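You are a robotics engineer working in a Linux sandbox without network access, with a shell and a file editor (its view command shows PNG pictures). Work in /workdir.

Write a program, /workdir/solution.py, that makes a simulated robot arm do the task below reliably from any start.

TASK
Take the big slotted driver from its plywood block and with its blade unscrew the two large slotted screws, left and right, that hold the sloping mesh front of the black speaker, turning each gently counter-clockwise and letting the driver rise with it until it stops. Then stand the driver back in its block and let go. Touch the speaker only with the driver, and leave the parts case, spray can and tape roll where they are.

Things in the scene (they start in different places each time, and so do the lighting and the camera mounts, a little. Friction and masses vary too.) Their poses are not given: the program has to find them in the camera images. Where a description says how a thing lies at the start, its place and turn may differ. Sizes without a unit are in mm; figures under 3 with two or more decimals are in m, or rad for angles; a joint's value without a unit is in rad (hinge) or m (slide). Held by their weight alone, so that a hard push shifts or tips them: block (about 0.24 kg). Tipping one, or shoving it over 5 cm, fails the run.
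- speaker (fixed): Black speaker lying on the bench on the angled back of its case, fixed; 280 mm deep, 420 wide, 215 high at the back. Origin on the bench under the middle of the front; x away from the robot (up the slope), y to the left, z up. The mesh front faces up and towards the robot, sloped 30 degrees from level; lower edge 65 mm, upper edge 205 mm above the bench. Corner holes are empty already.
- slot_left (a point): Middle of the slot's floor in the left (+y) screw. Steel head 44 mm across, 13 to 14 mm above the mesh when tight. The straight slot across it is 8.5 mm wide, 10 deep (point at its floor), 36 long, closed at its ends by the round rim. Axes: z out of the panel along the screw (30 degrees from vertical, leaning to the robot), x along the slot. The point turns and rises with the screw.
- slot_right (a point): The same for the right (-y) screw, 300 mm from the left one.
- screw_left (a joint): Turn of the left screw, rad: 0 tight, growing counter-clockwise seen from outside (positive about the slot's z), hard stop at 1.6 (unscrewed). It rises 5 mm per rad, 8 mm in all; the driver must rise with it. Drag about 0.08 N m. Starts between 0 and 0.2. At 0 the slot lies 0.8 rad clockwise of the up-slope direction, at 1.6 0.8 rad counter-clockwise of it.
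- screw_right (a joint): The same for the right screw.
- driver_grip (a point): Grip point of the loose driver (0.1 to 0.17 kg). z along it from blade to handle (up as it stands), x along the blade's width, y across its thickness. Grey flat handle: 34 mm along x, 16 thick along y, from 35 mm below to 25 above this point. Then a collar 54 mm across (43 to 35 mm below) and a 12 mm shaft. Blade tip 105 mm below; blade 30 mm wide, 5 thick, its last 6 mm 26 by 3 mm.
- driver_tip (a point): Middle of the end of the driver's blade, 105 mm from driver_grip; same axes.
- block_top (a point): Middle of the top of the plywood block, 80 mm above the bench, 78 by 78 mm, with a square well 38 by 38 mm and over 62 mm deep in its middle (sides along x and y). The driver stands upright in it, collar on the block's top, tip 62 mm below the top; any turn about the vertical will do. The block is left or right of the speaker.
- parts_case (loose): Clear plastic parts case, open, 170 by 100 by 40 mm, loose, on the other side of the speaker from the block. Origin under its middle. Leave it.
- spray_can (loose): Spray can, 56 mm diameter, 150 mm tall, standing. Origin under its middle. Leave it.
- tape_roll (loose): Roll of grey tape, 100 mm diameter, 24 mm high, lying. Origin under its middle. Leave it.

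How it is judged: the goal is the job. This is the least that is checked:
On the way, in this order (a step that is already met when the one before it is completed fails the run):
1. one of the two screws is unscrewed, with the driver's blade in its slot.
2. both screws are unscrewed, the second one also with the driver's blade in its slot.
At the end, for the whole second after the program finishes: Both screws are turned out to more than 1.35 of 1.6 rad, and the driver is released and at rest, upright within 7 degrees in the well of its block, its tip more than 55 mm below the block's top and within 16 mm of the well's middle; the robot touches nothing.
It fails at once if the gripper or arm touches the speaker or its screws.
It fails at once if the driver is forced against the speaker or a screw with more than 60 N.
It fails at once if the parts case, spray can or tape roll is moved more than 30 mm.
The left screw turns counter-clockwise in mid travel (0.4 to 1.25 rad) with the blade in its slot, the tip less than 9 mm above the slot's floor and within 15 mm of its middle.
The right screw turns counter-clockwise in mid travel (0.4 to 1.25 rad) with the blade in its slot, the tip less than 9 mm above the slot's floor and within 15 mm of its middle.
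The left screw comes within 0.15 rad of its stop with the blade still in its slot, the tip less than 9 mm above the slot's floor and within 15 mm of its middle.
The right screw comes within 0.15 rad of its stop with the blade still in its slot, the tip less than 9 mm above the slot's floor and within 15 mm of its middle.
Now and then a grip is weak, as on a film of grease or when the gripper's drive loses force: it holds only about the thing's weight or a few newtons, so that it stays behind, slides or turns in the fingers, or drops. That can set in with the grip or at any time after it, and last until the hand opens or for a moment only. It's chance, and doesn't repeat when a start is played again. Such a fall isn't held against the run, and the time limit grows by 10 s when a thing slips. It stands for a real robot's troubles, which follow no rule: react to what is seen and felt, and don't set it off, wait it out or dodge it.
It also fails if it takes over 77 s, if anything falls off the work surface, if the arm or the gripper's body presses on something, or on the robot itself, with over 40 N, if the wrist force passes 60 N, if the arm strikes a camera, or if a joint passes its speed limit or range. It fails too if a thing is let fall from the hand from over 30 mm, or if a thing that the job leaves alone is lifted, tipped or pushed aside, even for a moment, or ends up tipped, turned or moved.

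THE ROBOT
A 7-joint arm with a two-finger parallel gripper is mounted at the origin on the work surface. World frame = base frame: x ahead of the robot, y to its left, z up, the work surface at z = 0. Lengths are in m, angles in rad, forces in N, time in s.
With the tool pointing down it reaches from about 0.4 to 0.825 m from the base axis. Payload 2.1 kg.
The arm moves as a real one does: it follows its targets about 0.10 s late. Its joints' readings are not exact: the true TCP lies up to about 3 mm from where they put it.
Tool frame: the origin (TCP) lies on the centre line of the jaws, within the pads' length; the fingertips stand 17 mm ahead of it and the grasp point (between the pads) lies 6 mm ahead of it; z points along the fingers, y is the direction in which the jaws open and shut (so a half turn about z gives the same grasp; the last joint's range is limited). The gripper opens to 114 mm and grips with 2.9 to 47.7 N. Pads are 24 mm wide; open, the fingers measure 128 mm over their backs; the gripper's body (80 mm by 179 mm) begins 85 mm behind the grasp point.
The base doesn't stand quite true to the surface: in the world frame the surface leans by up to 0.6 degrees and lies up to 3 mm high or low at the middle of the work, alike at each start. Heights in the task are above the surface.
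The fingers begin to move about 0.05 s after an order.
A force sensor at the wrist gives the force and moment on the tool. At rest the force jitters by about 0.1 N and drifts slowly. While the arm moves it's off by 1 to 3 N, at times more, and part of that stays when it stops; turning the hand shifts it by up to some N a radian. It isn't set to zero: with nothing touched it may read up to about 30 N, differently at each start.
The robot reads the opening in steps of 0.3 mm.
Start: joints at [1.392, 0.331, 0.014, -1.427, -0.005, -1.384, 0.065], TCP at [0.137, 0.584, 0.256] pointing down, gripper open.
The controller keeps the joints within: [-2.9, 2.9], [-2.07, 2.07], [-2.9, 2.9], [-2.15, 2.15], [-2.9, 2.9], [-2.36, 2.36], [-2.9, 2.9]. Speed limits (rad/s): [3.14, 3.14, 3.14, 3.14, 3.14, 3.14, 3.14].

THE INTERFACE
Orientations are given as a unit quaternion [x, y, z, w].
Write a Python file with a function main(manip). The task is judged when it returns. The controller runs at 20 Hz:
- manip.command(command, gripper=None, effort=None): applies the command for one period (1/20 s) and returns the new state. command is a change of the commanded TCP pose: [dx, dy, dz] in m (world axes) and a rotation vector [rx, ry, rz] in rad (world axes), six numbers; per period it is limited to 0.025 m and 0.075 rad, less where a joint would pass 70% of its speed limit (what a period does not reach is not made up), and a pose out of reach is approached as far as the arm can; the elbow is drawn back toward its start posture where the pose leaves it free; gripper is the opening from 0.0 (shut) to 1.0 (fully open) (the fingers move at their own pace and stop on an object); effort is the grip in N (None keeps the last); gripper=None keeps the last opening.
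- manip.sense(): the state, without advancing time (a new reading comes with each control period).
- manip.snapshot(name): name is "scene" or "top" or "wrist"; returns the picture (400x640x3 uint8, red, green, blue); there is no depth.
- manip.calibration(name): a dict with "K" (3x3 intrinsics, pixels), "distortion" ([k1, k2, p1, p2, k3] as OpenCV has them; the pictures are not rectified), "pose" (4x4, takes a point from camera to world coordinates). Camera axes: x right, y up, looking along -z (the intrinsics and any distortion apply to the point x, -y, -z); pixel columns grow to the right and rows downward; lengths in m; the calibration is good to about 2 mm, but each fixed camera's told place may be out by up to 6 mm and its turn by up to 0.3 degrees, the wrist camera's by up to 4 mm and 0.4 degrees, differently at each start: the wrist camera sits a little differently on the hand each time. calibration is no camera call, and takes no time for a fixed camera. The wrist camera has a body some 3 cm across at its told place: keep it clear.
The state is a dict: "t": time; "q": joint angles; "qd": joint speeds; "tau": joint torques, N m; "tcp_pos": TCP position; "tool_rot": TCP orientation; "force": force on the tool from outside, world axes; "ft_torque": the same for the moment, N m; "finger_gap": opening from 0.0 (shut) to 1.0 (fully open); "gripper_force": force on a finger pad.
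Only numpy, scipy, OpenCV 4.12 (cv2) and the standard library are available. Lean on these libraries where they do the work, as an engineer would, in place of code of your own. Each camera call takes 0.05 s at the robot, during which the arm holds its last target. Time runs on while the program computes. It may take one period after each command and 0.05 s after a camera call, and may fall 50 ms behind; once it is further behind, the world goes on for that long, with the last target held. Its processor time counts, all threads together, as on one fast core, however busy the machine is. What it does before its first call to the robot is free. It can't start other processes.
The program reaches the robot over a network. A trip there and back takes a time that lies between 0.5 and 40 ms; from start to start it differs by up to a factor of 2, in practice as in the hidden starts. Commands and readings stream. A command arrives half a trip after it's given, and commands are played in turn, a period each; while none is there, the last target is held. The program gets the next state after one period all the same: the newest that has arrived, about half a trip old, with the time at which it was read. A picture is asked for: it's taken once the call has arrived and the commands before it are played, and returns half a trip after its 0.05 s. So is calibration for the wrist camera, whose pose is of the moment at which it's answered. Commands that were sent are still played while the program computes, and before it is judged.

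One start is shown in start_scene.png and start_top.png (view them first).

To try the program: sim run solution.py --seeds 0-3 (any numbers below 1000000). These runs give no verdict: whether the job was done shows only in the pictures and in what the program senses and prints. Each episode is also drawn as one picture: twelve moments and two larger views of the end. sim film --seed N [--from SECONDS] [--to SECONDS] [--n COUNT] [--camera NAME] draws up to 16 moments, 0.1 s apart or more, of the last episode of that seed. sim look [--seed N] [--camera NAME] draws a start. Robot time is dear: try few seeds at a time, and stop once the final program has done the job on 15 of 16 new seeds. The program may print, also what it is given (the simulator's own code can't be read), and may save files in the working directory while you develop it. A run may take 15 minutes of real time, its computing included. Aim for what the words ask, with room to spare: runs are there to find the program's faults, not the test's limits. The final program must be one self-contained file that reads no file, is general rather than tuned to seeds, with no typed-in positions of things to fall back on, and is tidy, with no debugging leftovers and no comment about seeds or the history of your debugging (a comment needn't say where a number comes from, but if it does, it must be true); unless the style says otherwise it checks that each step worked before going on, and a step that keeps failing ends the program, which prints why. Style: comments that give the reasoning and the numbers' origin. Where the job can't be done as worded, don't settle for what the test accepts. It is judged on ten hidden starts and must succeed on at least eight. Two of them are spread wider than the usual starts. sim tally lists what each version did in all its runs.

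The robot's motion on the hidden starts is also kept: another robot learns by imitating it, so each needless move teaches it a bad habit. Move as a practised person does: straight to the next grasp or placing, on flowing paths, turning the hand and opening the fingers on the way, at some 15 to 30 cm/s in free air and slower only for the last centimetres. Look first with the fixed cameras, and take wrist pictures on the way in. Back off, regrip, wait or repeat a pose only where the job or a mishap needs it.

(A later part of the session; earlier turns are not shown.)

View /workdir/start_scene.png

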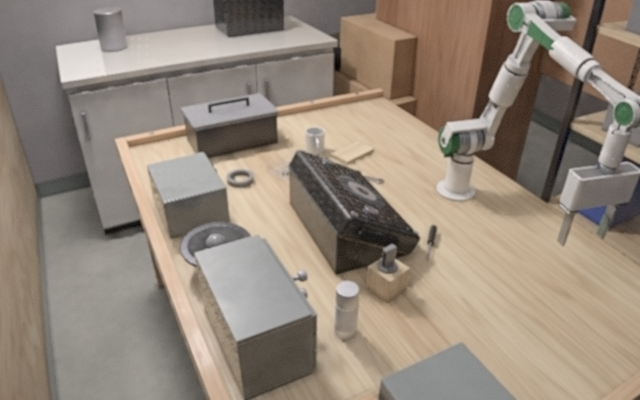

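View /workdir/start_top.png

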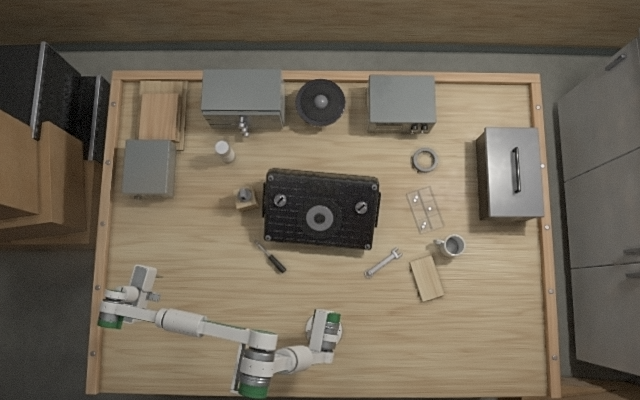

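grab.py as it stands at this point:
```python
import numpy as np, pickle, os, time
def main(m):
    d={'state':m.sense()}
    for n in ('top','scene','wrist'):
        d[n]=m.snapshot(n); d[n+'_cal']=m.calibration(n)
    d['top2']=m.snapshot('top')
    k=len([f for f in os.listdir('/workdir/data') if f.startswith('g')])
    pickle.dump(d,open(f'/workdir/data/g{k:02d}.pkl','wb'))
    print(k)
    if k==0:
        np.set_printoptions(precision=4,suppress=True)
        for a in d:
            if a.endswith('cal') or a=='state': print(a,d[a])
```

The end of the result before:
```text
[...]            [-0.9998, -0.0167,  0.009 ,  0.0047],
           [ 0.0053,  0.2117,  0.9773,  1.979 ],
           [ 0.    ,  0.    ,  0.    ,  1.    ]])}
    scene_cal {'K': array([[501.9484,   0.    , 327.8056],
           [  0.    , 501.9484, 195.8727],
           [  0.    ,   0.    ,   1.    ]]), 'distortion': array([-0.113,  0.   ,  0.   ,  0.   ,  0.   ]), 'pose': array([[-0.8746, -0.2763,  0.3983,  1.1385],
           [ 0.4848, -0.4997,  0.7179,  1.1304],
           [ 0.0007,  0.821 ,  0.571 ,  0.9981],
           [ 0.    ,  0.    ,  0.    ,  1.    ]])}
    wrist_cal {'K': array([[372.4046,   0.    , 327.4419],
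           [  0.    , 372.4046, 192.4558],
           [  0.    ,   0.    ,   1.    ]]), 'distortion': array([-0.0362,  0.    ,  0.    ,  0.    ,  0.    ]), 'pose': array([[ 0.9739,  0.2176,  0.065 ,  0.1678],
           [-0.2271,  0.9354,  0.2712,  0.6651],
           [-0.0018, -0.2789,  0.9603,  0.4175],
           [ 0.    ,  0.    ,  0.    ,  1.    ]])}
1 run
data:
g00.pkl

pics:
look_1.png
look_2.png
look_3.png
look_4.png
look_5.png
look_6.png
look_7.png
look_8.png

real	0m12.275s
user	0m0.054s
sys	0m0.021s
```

```bash
cd /workdir; for s in $(seq 1 23); do sim run grab.py --seeds $s | head -1; done; ls data; python3 -c "
import cv2,numpy as np,pickle,glob
im=[pickle.load(open(f,'rb'))['top'][90:300,170:510,::-1] for f in sorted(glob.glob('data/g*.pkl'))]
im=[cv2.resize(i,None,fx=1.4,fy=1.4,interpolation=cv2.INTER_CUBIC) for i in im]
cv2.imwrite('m.png',np.vstack([np.hstack(im[i:i+4]) for i in range(0,24,4)]))"
```

View /workdir/m.png

```text
seed 1: ran (1.66 s)
seed 2: ran (1.7 s)
seed 3: ran (1.62 s)
seed 4: ran (1.7 s)
seed 5: ran (1.7 s)
seed 6: ran (1.62 s)
seed 7: ran (1.67 s)
seed 8: ran (1.67 s)
seed 9: ran (1.64 s)
seed 10: ran (1.65 s)
seed 11: ran (1.7 s)
seed 12: ran (1.62 s)
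seed 13: ran (1.67 s)
seed 14: ran (1.66 s)
seed 15: ran (1.64 s)
seed 16: ran (1.7 s)
seed 17: ran (1.69 s)
seed 18: ran (1.62 s)
seed 19: ran (1.67 s)
seed 20: ran (1.66 s)
seed 21: ran (1.7 s)
seed 22: ran (1.7 s)
seed 23: ran (1.62 s)
g00.pkl
g01.pkl
g02.pkl
g03.pkl
g04.pkl
g05.pkl
g06.pkl
g07.pkl
g08.pkl
g09.pkl
g10.pkl
g11.pkl
g12.pkl
g13.pkl
g14.pkl
g15.pkl
g16.pkl
g17.pkl
g18.pkl
g19.pkl
g20.pkl
g21.pkl
g22.pkl
g23.pkl
```

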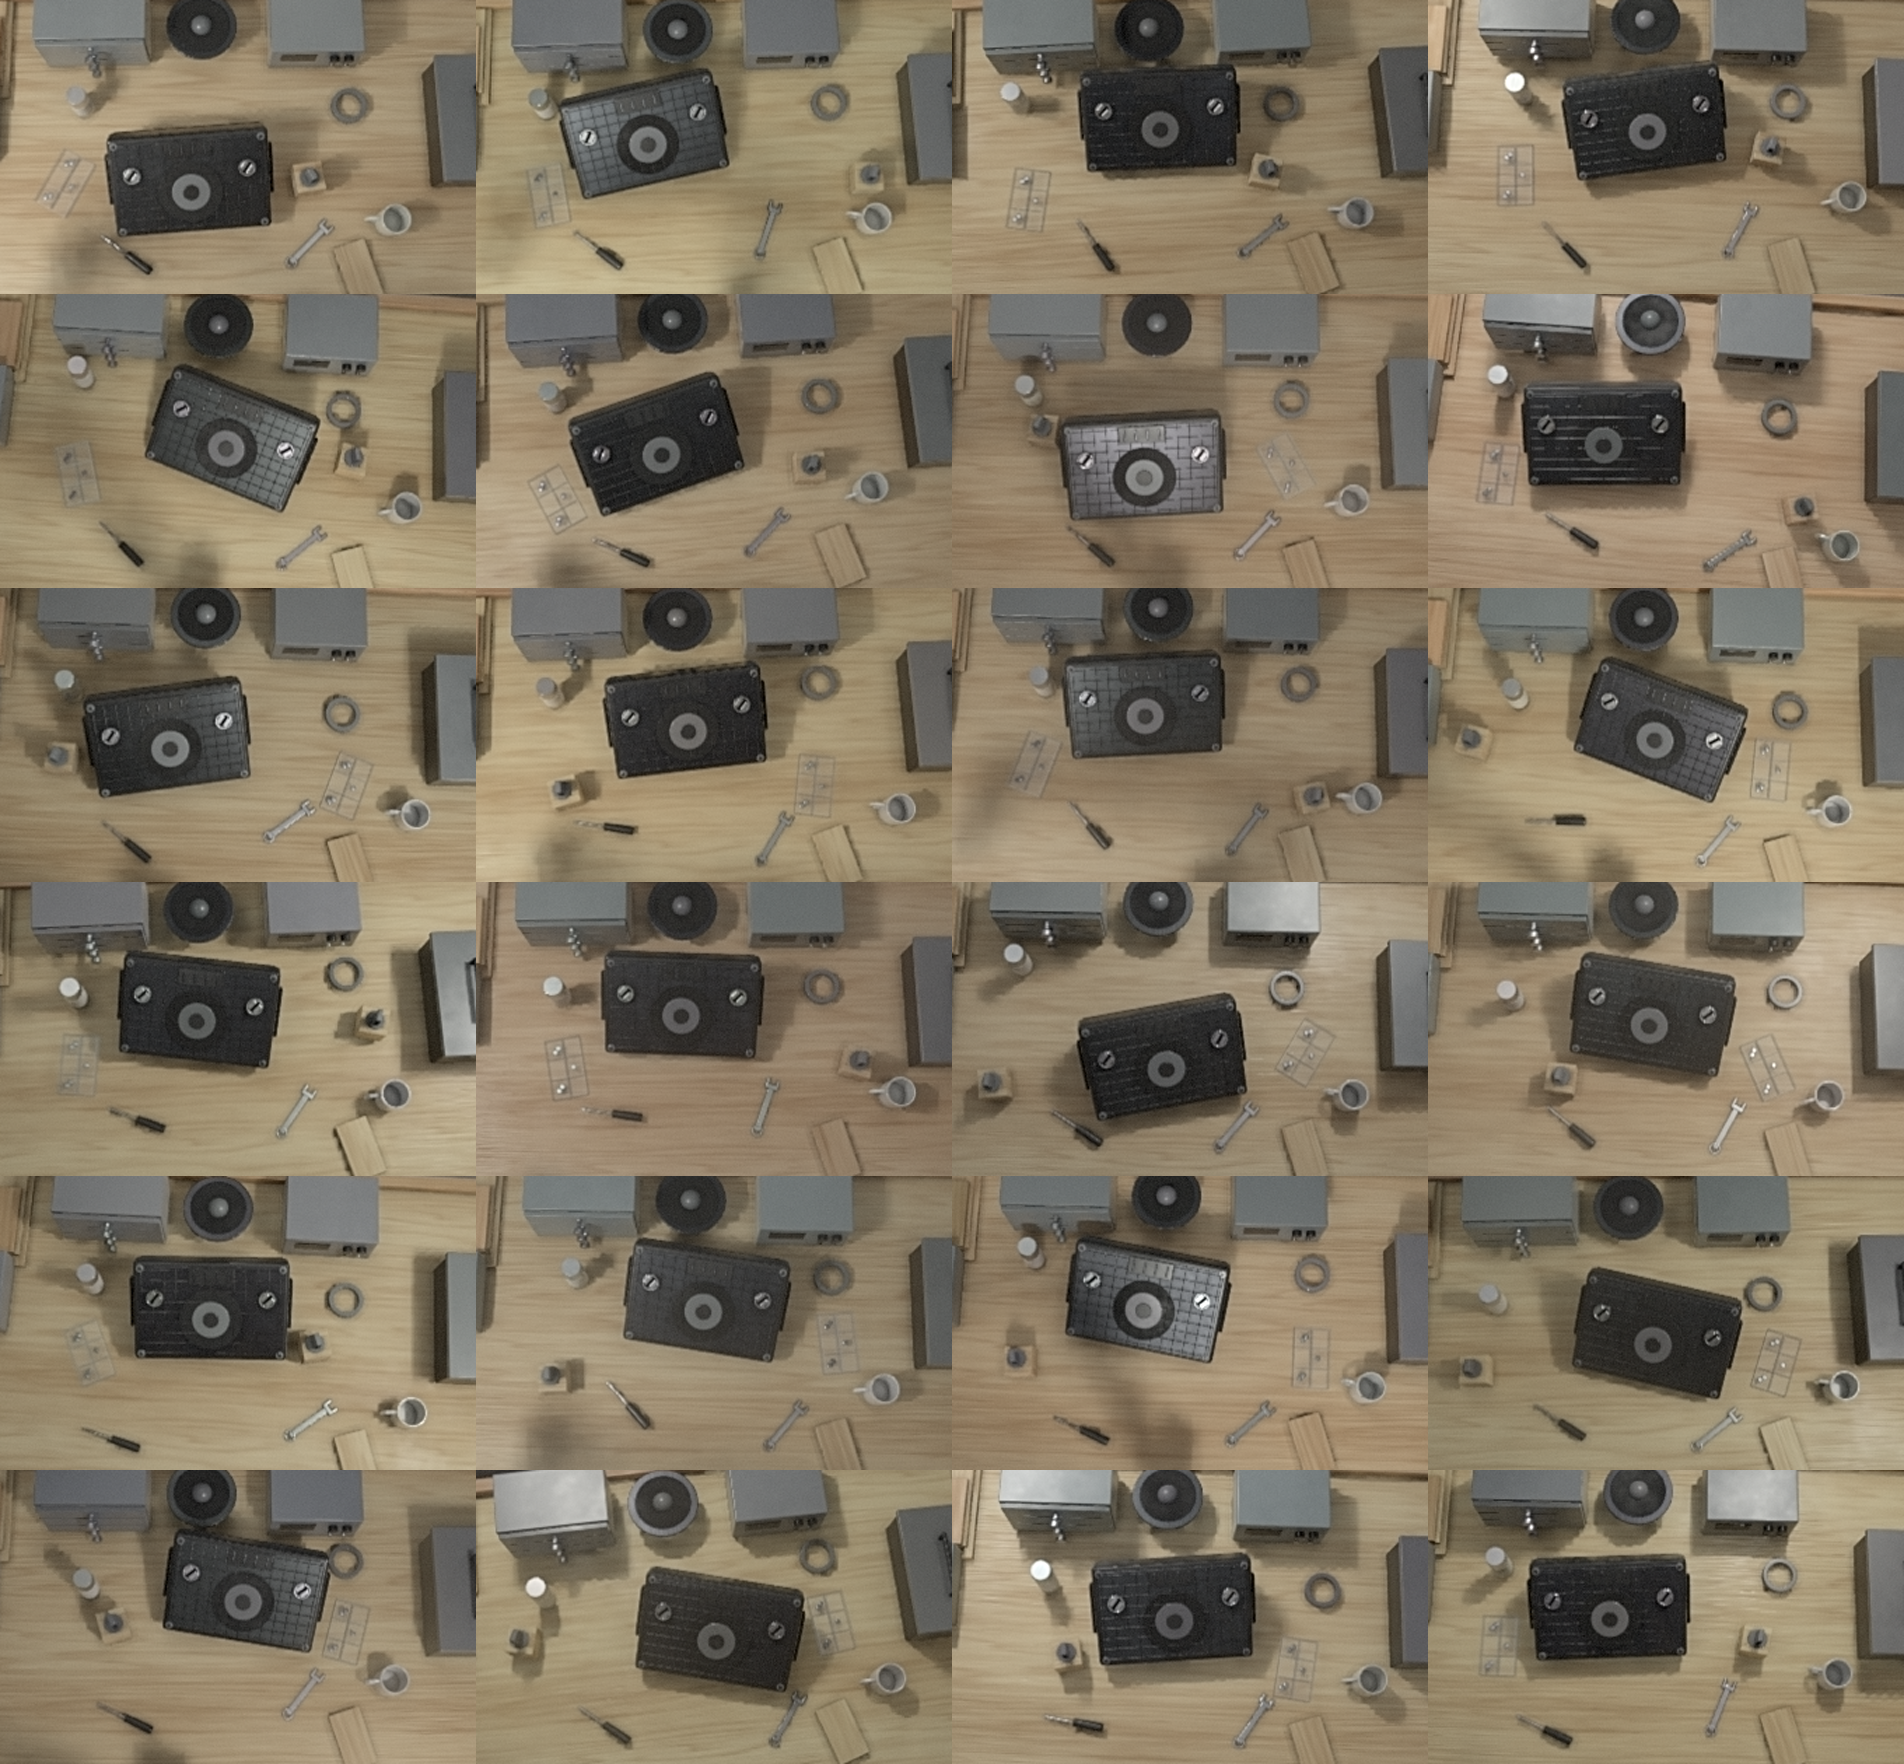

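```bash
cd /workdir; python3 -c "
import cv2,numpy as np,pickle,glob
D=[pickle.load(open(f,'rb')) for f in sorted(glob.glob('data/g*.pkl'))]
im=[cv2.resize(D[i]['top'][120:270,210:450,::-1],None,fx=4,fy=4,interpolation=cv2.INTER_CUBIC) for i in (0,6,16,21)]
cv2.imwrite('m.png',np.vstack([np.hstack(im[i:i+2]) for i in range(0,4,2)]))
im=[cv2.resize(D[i]['scene'][80:340,200:520,::-1],None,fx=2,fy=2,interpolation=cv2.INTER_CUBIC) for i in (0,2,6,16,21,9,12,8,20)]
cv2.imwrite('m2.png',np.vstack([np.hstack(im[i:i+3]) for i in range(0,9,3)]))
from scipy.spatial.transform import Rotation as R
np.set_printoptions(precision=4,suppress=True)
for d in D[:8]:
  s=d['state'];T=np.eye(4);T[:3,:3]=R.from_quat(s['tool_rot']).as_matrix();T[:3,3]=s['tcp_pos']
  X=np.linalg.inv(T)@d['wrist_cal']['pose'];print(X[:3].ravel(),d['wrist_cal']['K'][0,0],d['wrist_cal']['distortion'][0],s['q'])
print(T)
"
```

View /workdir/m.png

View /workdir/m2.png

```text
[-0.0004  0.9594  0.282   0.0851  1.      0.0002  0.0007  0.0129  0.0006
  0.282  -0.9594 -0.1618] 372.4046193469444 -0.03616977367412341 [ 1.391   0.3306  0.0172 -1.4273 -0.0047 -1.3804  0.066 ]
[-0.0004  0.9594  0.2821  0.0851  1.      0.0002  0.0007  0.013   0.0006
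  0.2821 -0.9594 -0.1618] 372.4046193469444 -0.03616977367412341 [ 1.391   0.3306  0.0172 -1.4273 -0.0047 -1.3804  0.066 ]
[-0.0004  0.9594  0.2821  0.0851  1.      0.0002  0.0006  0.013   0.0005
  0.2821 -0.9594 -0.1618] 372.4046193469444 -0.03616977367412341 [ 1.391   0.3306  0.0172 -1.4273 -0.0047 -1.3804  0.066 ]
[-0.0003  0.9594  0.2821  0.0851  1.      0.0001  0.0007  0.0129  0.0007
  0.2821 -0.9594 -0.1618] 372.4046193469444 -0.03616977367412341 [ 1.391   0.3306  0.0172 -1.4273 -0.0047 -1.3804  0.066 ]
[-0.0004  0.9594  0.2821  0.0851  1.      0.0003  0.0006  0.013   0.0005
  0.2821 -0.9594 -0.1618] 372.4046193469444 -0.03616977367412341 [ 1.391   0.3306  0.0172 -1.4273 -0.0047 -1.3804  0.066 ]
[-0.0004  0.9594  0.2821  0.0851  1.      0.0003  0.0006  0.013   0.0005
  0.2821 -0.9594 -0.1618] 372.4046193469444 -0.03616977367412341 [ 1.391   0.3306  0.0172 -1.4273 -0.0047 -1.3804  0.066 ]
[-0.0003  0.9594  0.2821  0.0851  1.      0.0001  0.0007  0.0129  0.0006
  0.2821 -0.9594 -0.1618] 372.4046193469444 -0.03616977367412341 [ 1.391   0.3306  0.0172 -1.4273 -0.0047 -1.3804  0.066 ]
[-0.0004  0.9594  0.282   0.0851  1.      0.0002  0.0007  0.013   0.0006
  0.282  -0.9594 -0.1618] 372.4046193469444 -0.03616977367412341 [ 1.391   0.3306  0.0172 -1.4273 -0.0047 -1.3804  0.066 ]
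[[ 0.2267  0.974  -0.0004  0.1359]
 [ 0.9739 -0.2267  0.0035  0.5857]
 [ 0.0033 -0.0012 -1.      0.2554]
 [ 0.      0.      0.      1.    ]]
```

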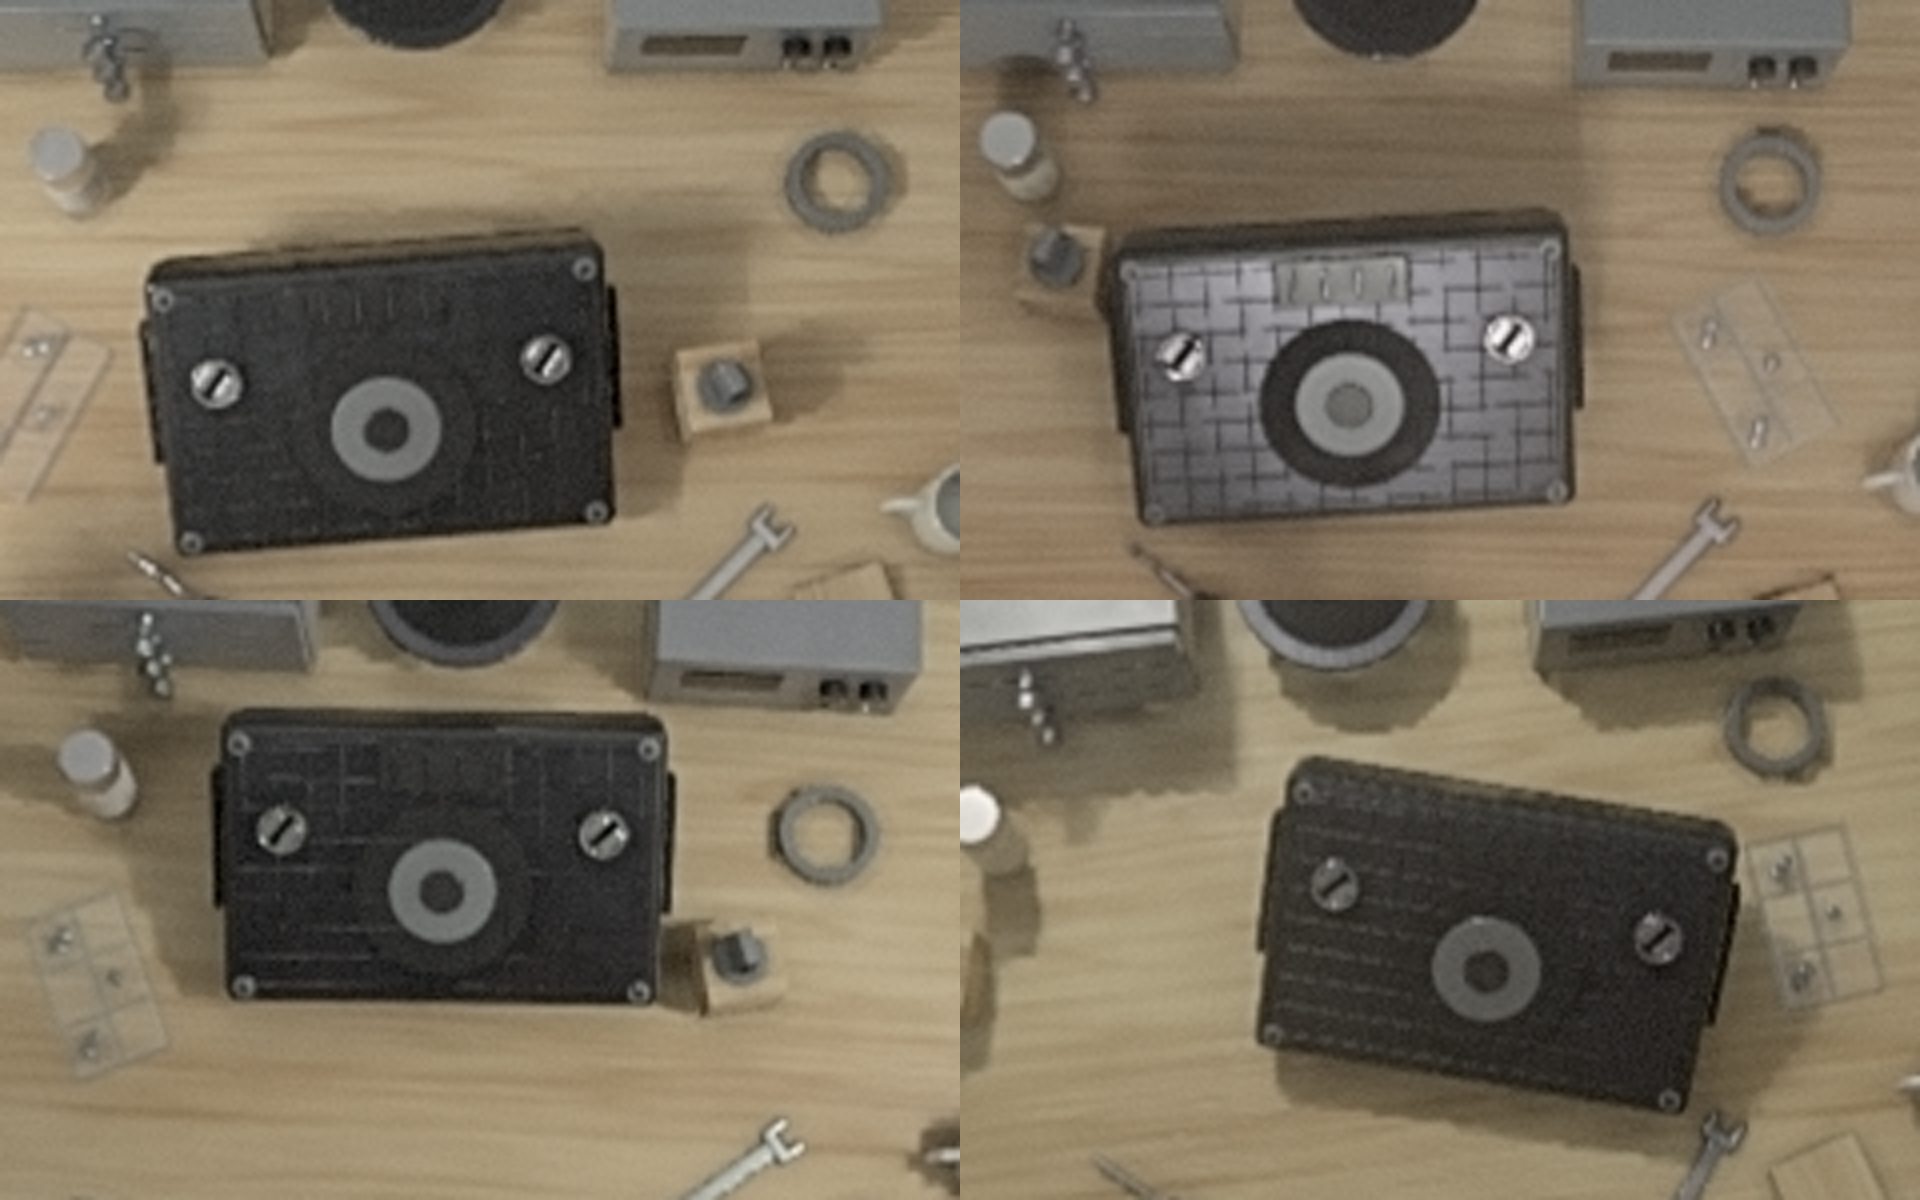

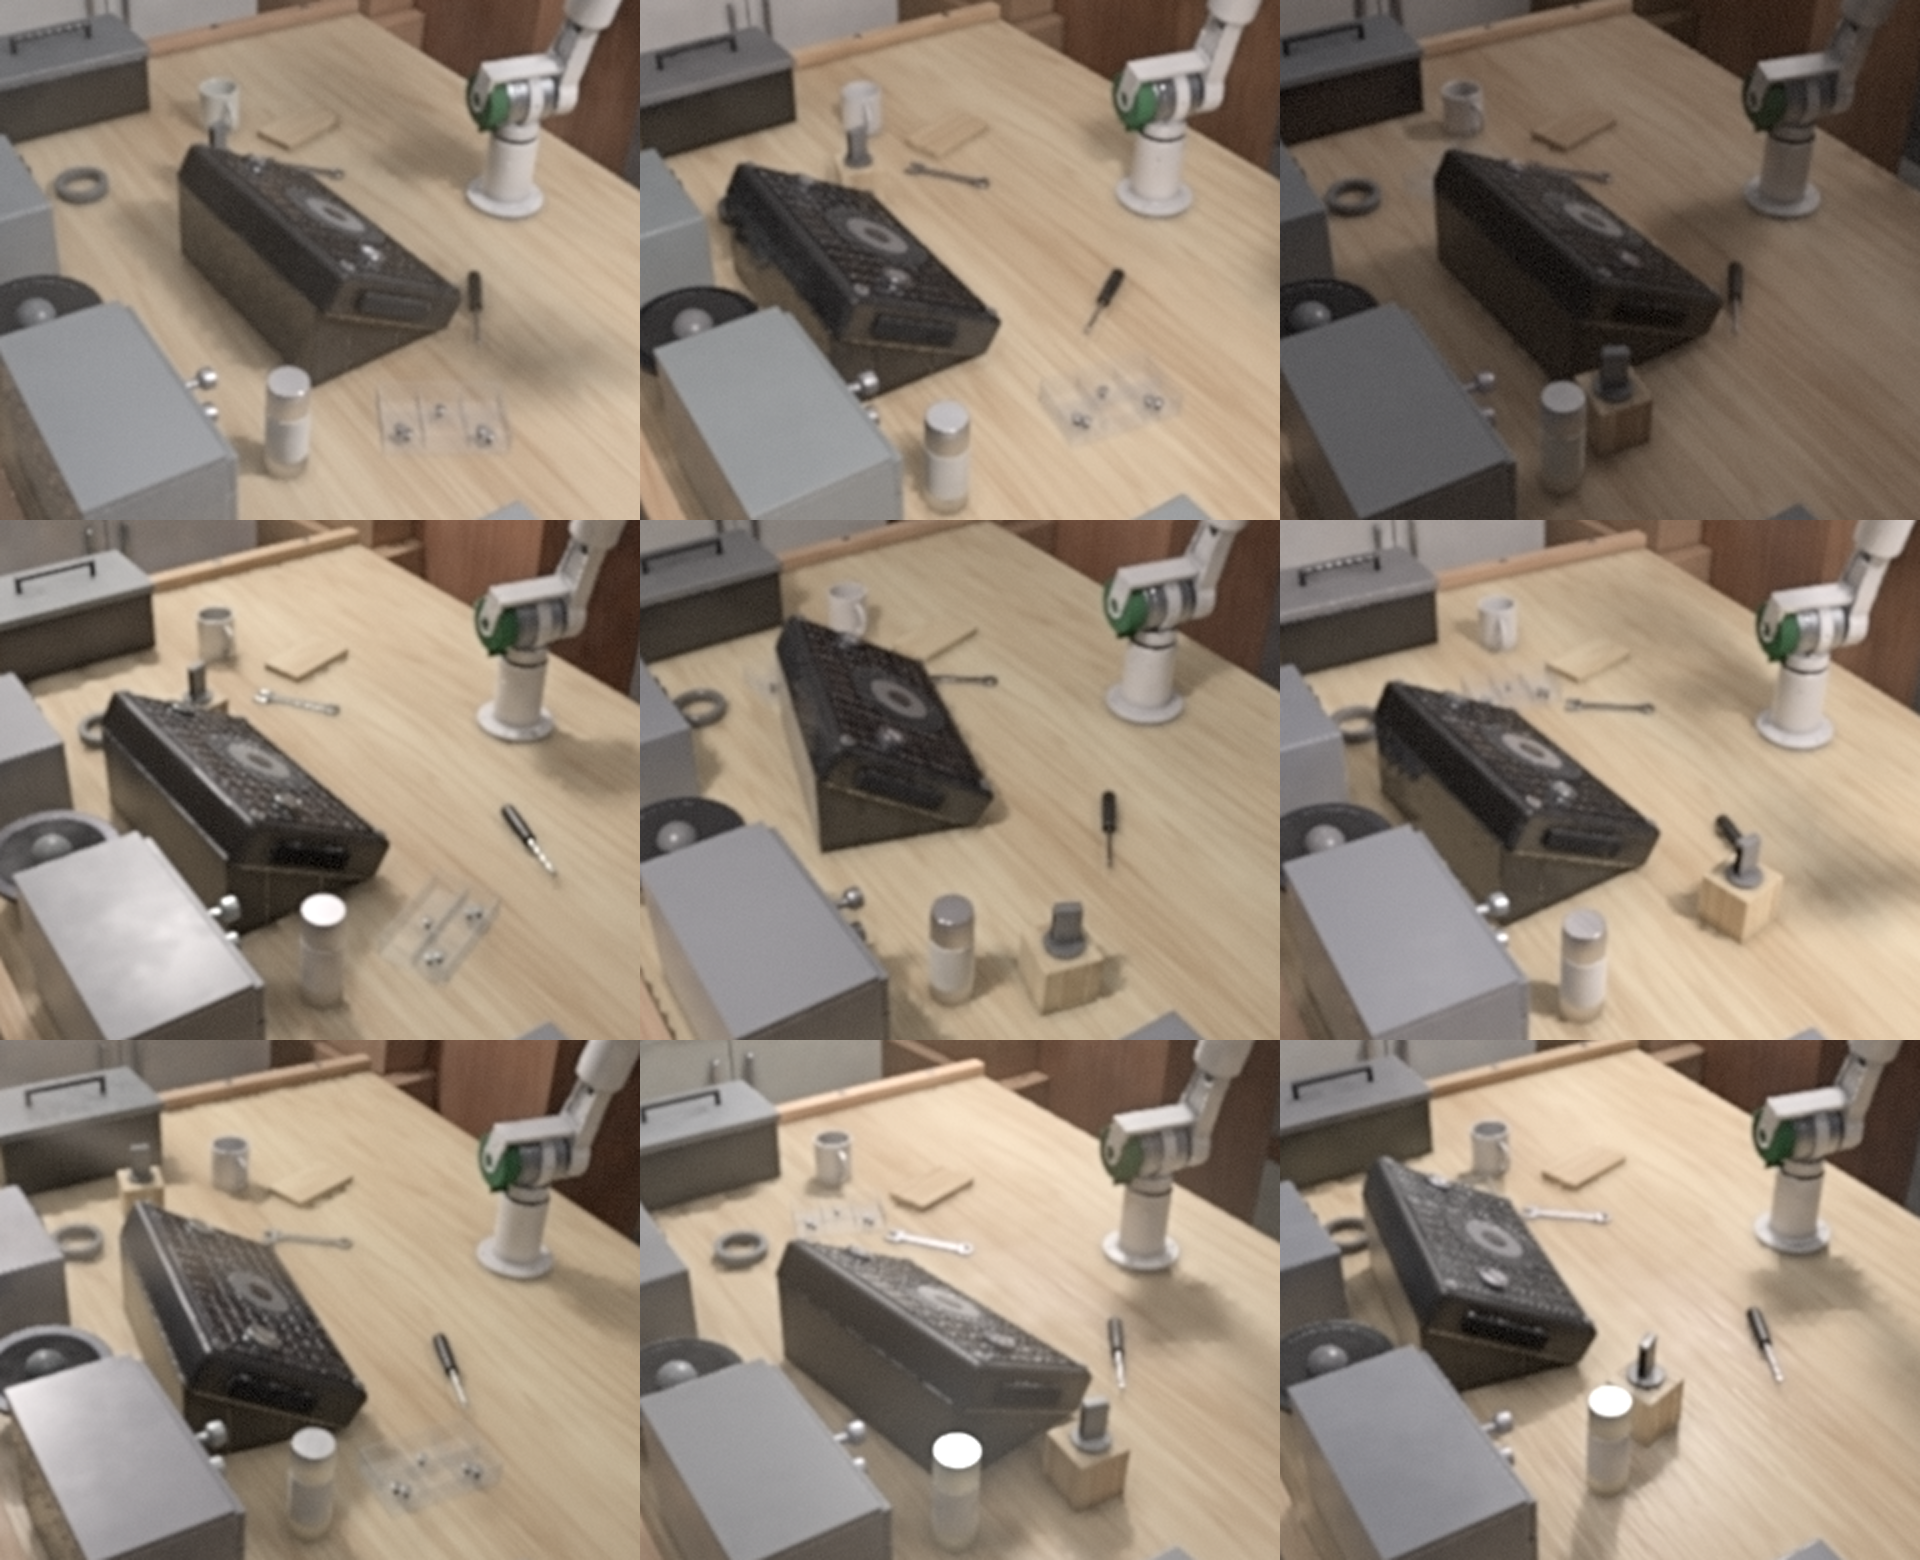

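```bash
cd /workdir; cat > t1.py <<'E'
import cv2,numpy as np,pickle,glob
from scipy.optimize import least_squares
np.set_printoptions(precision=4,suppress=True,linewidth=150)
D=[pickle.load(open(f,'rb')) for f in sorted(glob.glob('data/g*.pkl'))]
def proj(c,P):
    T=c['pose'];p=(np.asarray(P)-T[:3,3])@T[:3,:3]
    x=p[...,0]/-p[...,2];y=p[...,1]/p[...,2];f=1+c['distortion'][0]*(x*x+y*y);K=c['K']
    return np.stack([K[0,0]*x*f+K[0,2],K[1,1]*y*f+K[1,2]],-1)
def ortho(d,z,res=0.002):
    X,Y=np.meshgrid(np.arange(0.95,0.25,-res),np.arange(0.65,-0.65,-res),indexing='ij')
    uv=proj(d['top_cal'],np.stack([X,Y,0*X+z],-1)).astype('f4')
    return cv2.remap(d['top'],uv[...,0],uv[...,1],cv2.INTER_CUBIC)
out=[]
for i in (0,6,16,21,12,1):
    o=ortho(D[i],0.1); out.append(o[...,::-1])
    f=o.astype('f4')+4
    s=(f[...,0]-f[...,2])/(f[...,0]+f[...,2])
    out.append(cv2.cvtColor(np.clip(s*700+30,0,255).astype('u1'),cv2.COLOR_GRAY2BGR))
cv2.imwrite('m.png',np.vstack([np.hstack(out[i:i+2]) for i in range(0,12,2)]))
E
python3 t1.py
```

View /workdir/m.png

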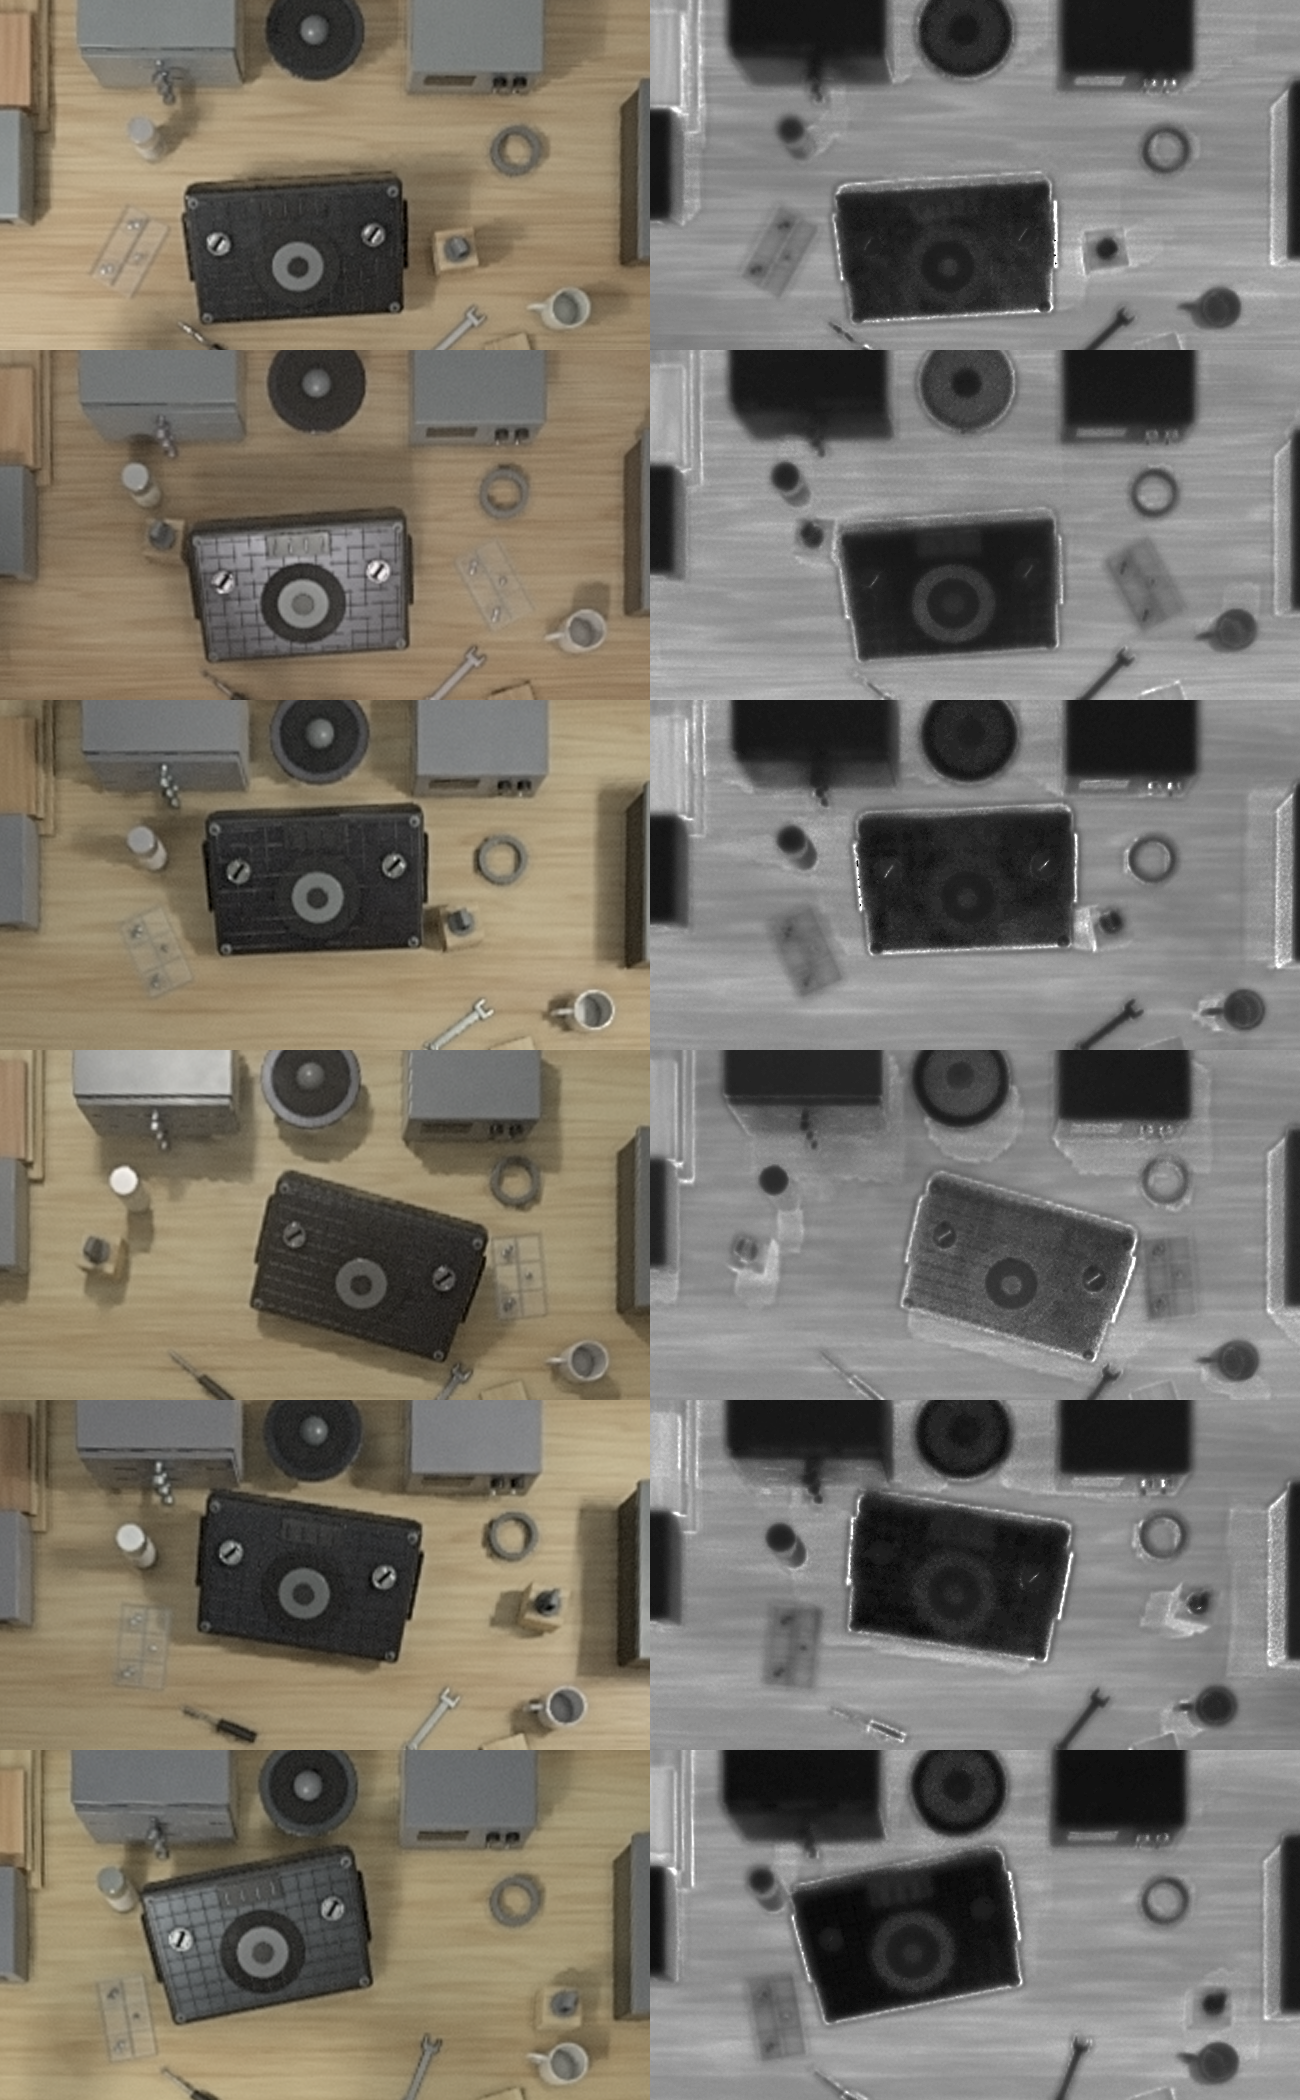

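```bash
cd /workdir; cat > t2.py <<'E'
exec(open('t1.py').read().split('out=[]')[0])
import time
from scipy.ndimage import map_coordinates
def samp(img,uv):
    sh=uv.shape[:-1]; m=uv.reshape(-1,sh[-1],2).astype('f4')
    return cv2.remap(img,m,None,cv2.INTER_LINEAR,borderMode=cv2.BORDER_REPLICATE).reshape(sh+img.shape[2:])
def grid(c,z,res):
    X,Y=np.meshgrid(np.arange(0.25,0.9,res),np.arange(-0.65,0.65,res),indexing='ij')
    P=np.stack([X,Y,0*X+z],-1);return P,proj(c,P)
def back(c,uv,z):
    K=c['K'];n=cv2.undistortPoints(np.float64(uv).reshape(1,1,2),K,c['distortion']).ravel()
    r=c['pose'][:3,:3]@[n[0],-n[1],-1];o=c['pose'][:3,3];return o+r*(z-o[2])/r[2]
def panel(p,s,y,h=0):
    a=p[2];c,sn=np.cos(a),np.sin(a);x=s*.866-h*.5;z=.135+s*.5+h*.866
    return np.stack(np.broadcast_arrays(p[0]+c*x-sn*y,p[1]+sn*x+c*y,z),-1)
vis=[];avg=[]
for i,d in enumerate(D):
    t0=time.time()
    c=d['top_cal'];g=np.log(d['top'].astype('f4').mean(2)+10)
    res=.004;P,uv=grid(c,.125,res);o=samp(g,uv)
    k=np.arange(-18,19)*res;r=np.hypot(k[:,None],k[None]) 
    T=((r>.021)&(r<.05)).astype('f4');T[r<.021]=0.3
    m=cv2.matchTemplate(cv2.copyMakeBorder(o,18,18,18,18,cv2.BORDER_REPLICATE),T,cv2.TM_CCOEFF_NORMED)
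    j=np.unravel_index(m.argmax(),m.shape);ring=P[j];m2=m.copy();m2[np.linalg.norm(P-ring,axis=-1)<.05]=0
    # screws
    a=np.linspace(0,2*np.pi,16,endpoint=False)
    def sc(p,s0,y0,r1,r2,h):
        return samp(g,proj(c,panel(p,s0+r1*np.cos(a),y0+r1*np.sin(a),h))[None]).mean()-samp(g,proj(c,panel(p,s0+r2*np.cos(a),y0+r2*np.sin(a),h))[None]).mean()
    best=max(((sum(sc([*(ring[:2]+.025*.866*np.array([np.cos(w),np.sin(w)])),w],s,y,.016,.028,.013) for y in(.15,-.15)),w,s) for w in np.arange(-.7,.7,.02) for s in np.arange(.0,.06,.005)))
    w=best[1];p=[*(ring[:2]+.025*.866*np.array([np.cos(w),np.sin(w)])),w]
    S,Y=np.meshgrid(np.arange(.17,-.17,-.001),np.arange(.24,-.24,-.001),indexing='ij')
    avg.append(samp(d['top'],proj(c,panel(p,S,Y))))
    # driver
    f=d['top'].astype('f4');res=.003;P,uv=grid(c,.092,res);o=samp(f,uv)
    R=np.log(o[...,0]+8);ch=(o[...,0]-o[...,2])
    def disc(im,r):
        n=int(r/res)+1;k=np.arange(-n,n+1)*res;K=(np.hypot(k[:,None],k[None])<=r).astype('f4');return cv2.filter2D(im,-1,K/K.sum())
    Rin=disc(R,.021);Cin=disc(ch,.021)
    Rs=cv2.blur(R,(2,2));Cs=cv2.blur(ch,(2,2))
    sh=lambda im,r,t:np.roll(im,(-round(r*np.cos(t)/res),-round(r*np.sin(t)/res)),(0,1))
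    Ro=np.sort([sh(R,.036,t) for t in a],0)[4];Co=np.sort([sh(ch,.036,t) for t in a],0)[4]
    s=np.clip(Ro-Rin,0,1)*np.clip((Co-Cin)/(Co+10),0,1)*(Co>10)
    j=np.unravel_index(s.argmax(),s.shape);dr=P[j];s2=s.copy();s2[np.linalg.norm(P-dr,axis=-1)<.05]=0
    print(i,ring[:2],'%.2f %.2f'%(m.max(),m2.max()),np.array(best),dr[:2],'%.3f %.3f'%(s.max(),s2.max()),P[np.unravel_index(s2.argmax(),s.shape)][:2])
    u=proj(c,dr).round().astype(int);vis.append(cv2.resize(d['top'][u[1]-20:u[1]+21,u[0]-20:u[0]+21,::-1],None,fx=6,fy=6,interpolation=cv2.INTER_CUBIC))
cv2.imwrite('m.png',np.vstack([np.hstack(vis[i:i+6]) for i in range(0,24,6)]))
cv2.imwrite('m2.png',cv2.resize(np.mean(avg,0)[...,::-1]*1.5,None,fx=2,fy=2))
E
python3 t2.py
```

View /workdir/m.png

View /workdir/m2.png

```text
0 [0.414 0.054] 0.95 0.53 [1.8502 0.06   0.035 ] [ 0.454 -0.266] 0.266 0.221 [ 0.778 -0.647]
1 [0.542 0.122] 0.86 0.46 [0.9609 0.22   0.035 ] [ 0.442 -0.476] 0.254 0.191 [ 0.775 -0.632]
2 [0.59  0.006] 0.94 0.48 [ 1.9744 -0.02    0.04  ] [ 0.469 -0.284] 0.361 0.247 [ 0.778 -0.644]
3 [0.558 0.002] 0.94 0.48 [1.6912 0.16   0.035 ] [ 0.529 -0.341] 0.301 0.145 [ 0.757 -0.638]
4 [ 0.514 -0.022] 0.87 0.44 [ 1.0829 -0.34    0.035 ] [ 0.517 -0.377] 0.371 0.146 [ 0.388 -0.524]
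5 [0.494 0.074] 0.95 0.52 [1.8747 0.28   0.035 ] [ 0.442 -0.329] 0.324 0.217 [ 0.769 -0.65 ]
6 [0.438 0.042] 0.76 0.47 [0.8216 0.08   0.035 ] [0.58  0.328] 0.199 0.104 [ 0.778 -0.638]
7 [0.51  0.118] 0.82 0.55 [1.617 0.08  0.04 ] [ 0.394 -0.431] 0.454 0.317 [ 0.772 -0.65 ]
8 [0.494 0.102] 0.94 0.50 [1.8738 0.16   0.035 ] [0.466 0.403] 0.223 0.194 [ 0.334 -0.569]
9 [0.554 0.002] 0.94 0.55 [1.7363 0.08   0.035 ] [0.412 0.349] 0.494 0.241 [0.298 0.181]
10 [0.562 0.05 ] 0.93 0.45 [1.0893 0.08   0.035 ] [ 0.358 -0.416] 0.210 0.139 [ 0.775 -0.644]
11 [ 0.514 -0.022] 0.93 0.53 [ 1.3576 -0.34    0.035 ] [0.292 0.184] 0.321 0.298 [0.502 0.484]
12 [0.558 0.042] 0.95 0.56 [ 2.0914 -0.16    0.035 ] [ 0.547 -0.446] 0.608 0.307 [0.283 0.166]
13 [0.57 0.03] 0.95 0.45 [ 1.6146 -0.06    0.035 ] [ 0.448 -0.458] 0.206 0.192 [ 0.778 -0.647]
14 [ 0.406 -0.006] 0.93 0.43 [1.7634 0.2    0.035 ] [0.361 0.466] 0.249 0.180 [ 0.352 -0.515]
15 [0.526 0.002] 0.94 0.56 [ 1.4021 -0.14    0.035 ] [0.385 0.238] 0.183 0.105 [ 0.355 -0.494]
16 [0.55  0.014] 0.94 0.52 [1.74  0.04  0.035] [ 0.508 -0.269] 0.407 0.200 [ 0.331 -0.542]
17 [ 0.55 -0.01] 0.94 0.48 [ 1.2374 -0.14    0.035 ] [0.376 0.394] 0.281 0.184 [ 0.76  -0.644]
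18 [0.546 0.078] 0.81 0.45 [ 1.164 -0.18   0.035] [0.409 0.421] 0.376 0.182 [ 0.355 -0.542]
19 [ 0.486 -0.03 ] 0.93 0.47 [ 1.5473 -0.24    0.035 ] [0.43  0.457] 0.233 0.209 [ 0.373 -0.551]
20 [ 0.562 -0.098] 0.92 0.50 [ 1.3353 -0.16    0.035 ] [0.508 0.256] 0.362 0.059 [ 0.682 -0.428]
21 [ 0.478 -0.07 ] 0.94 0.50 [ 1.1584 -0.28    0.035 ] [ 0.781 -0.647] 0.273 0.235 [0.55 0.46]
22 [ 0.518 -0.01 ] 0.91 0.49 [1.5722 0.1    0.035 ] [0.43  0.277] 0.455 0.251 [ 0.769 -0.65 ]
23 [0.506 0.082] 0.92 0.59 [1.8288 0.06   0.04  ] [ 0.463 -0.32 ] 0.386 0.178 [ 0.376 -0.542]
[ WARN:0@19.685] global loadsave.cpp:1063 imwrite_ Unsupported depth image for selected encoder is fallbacked to CV_8U.
```

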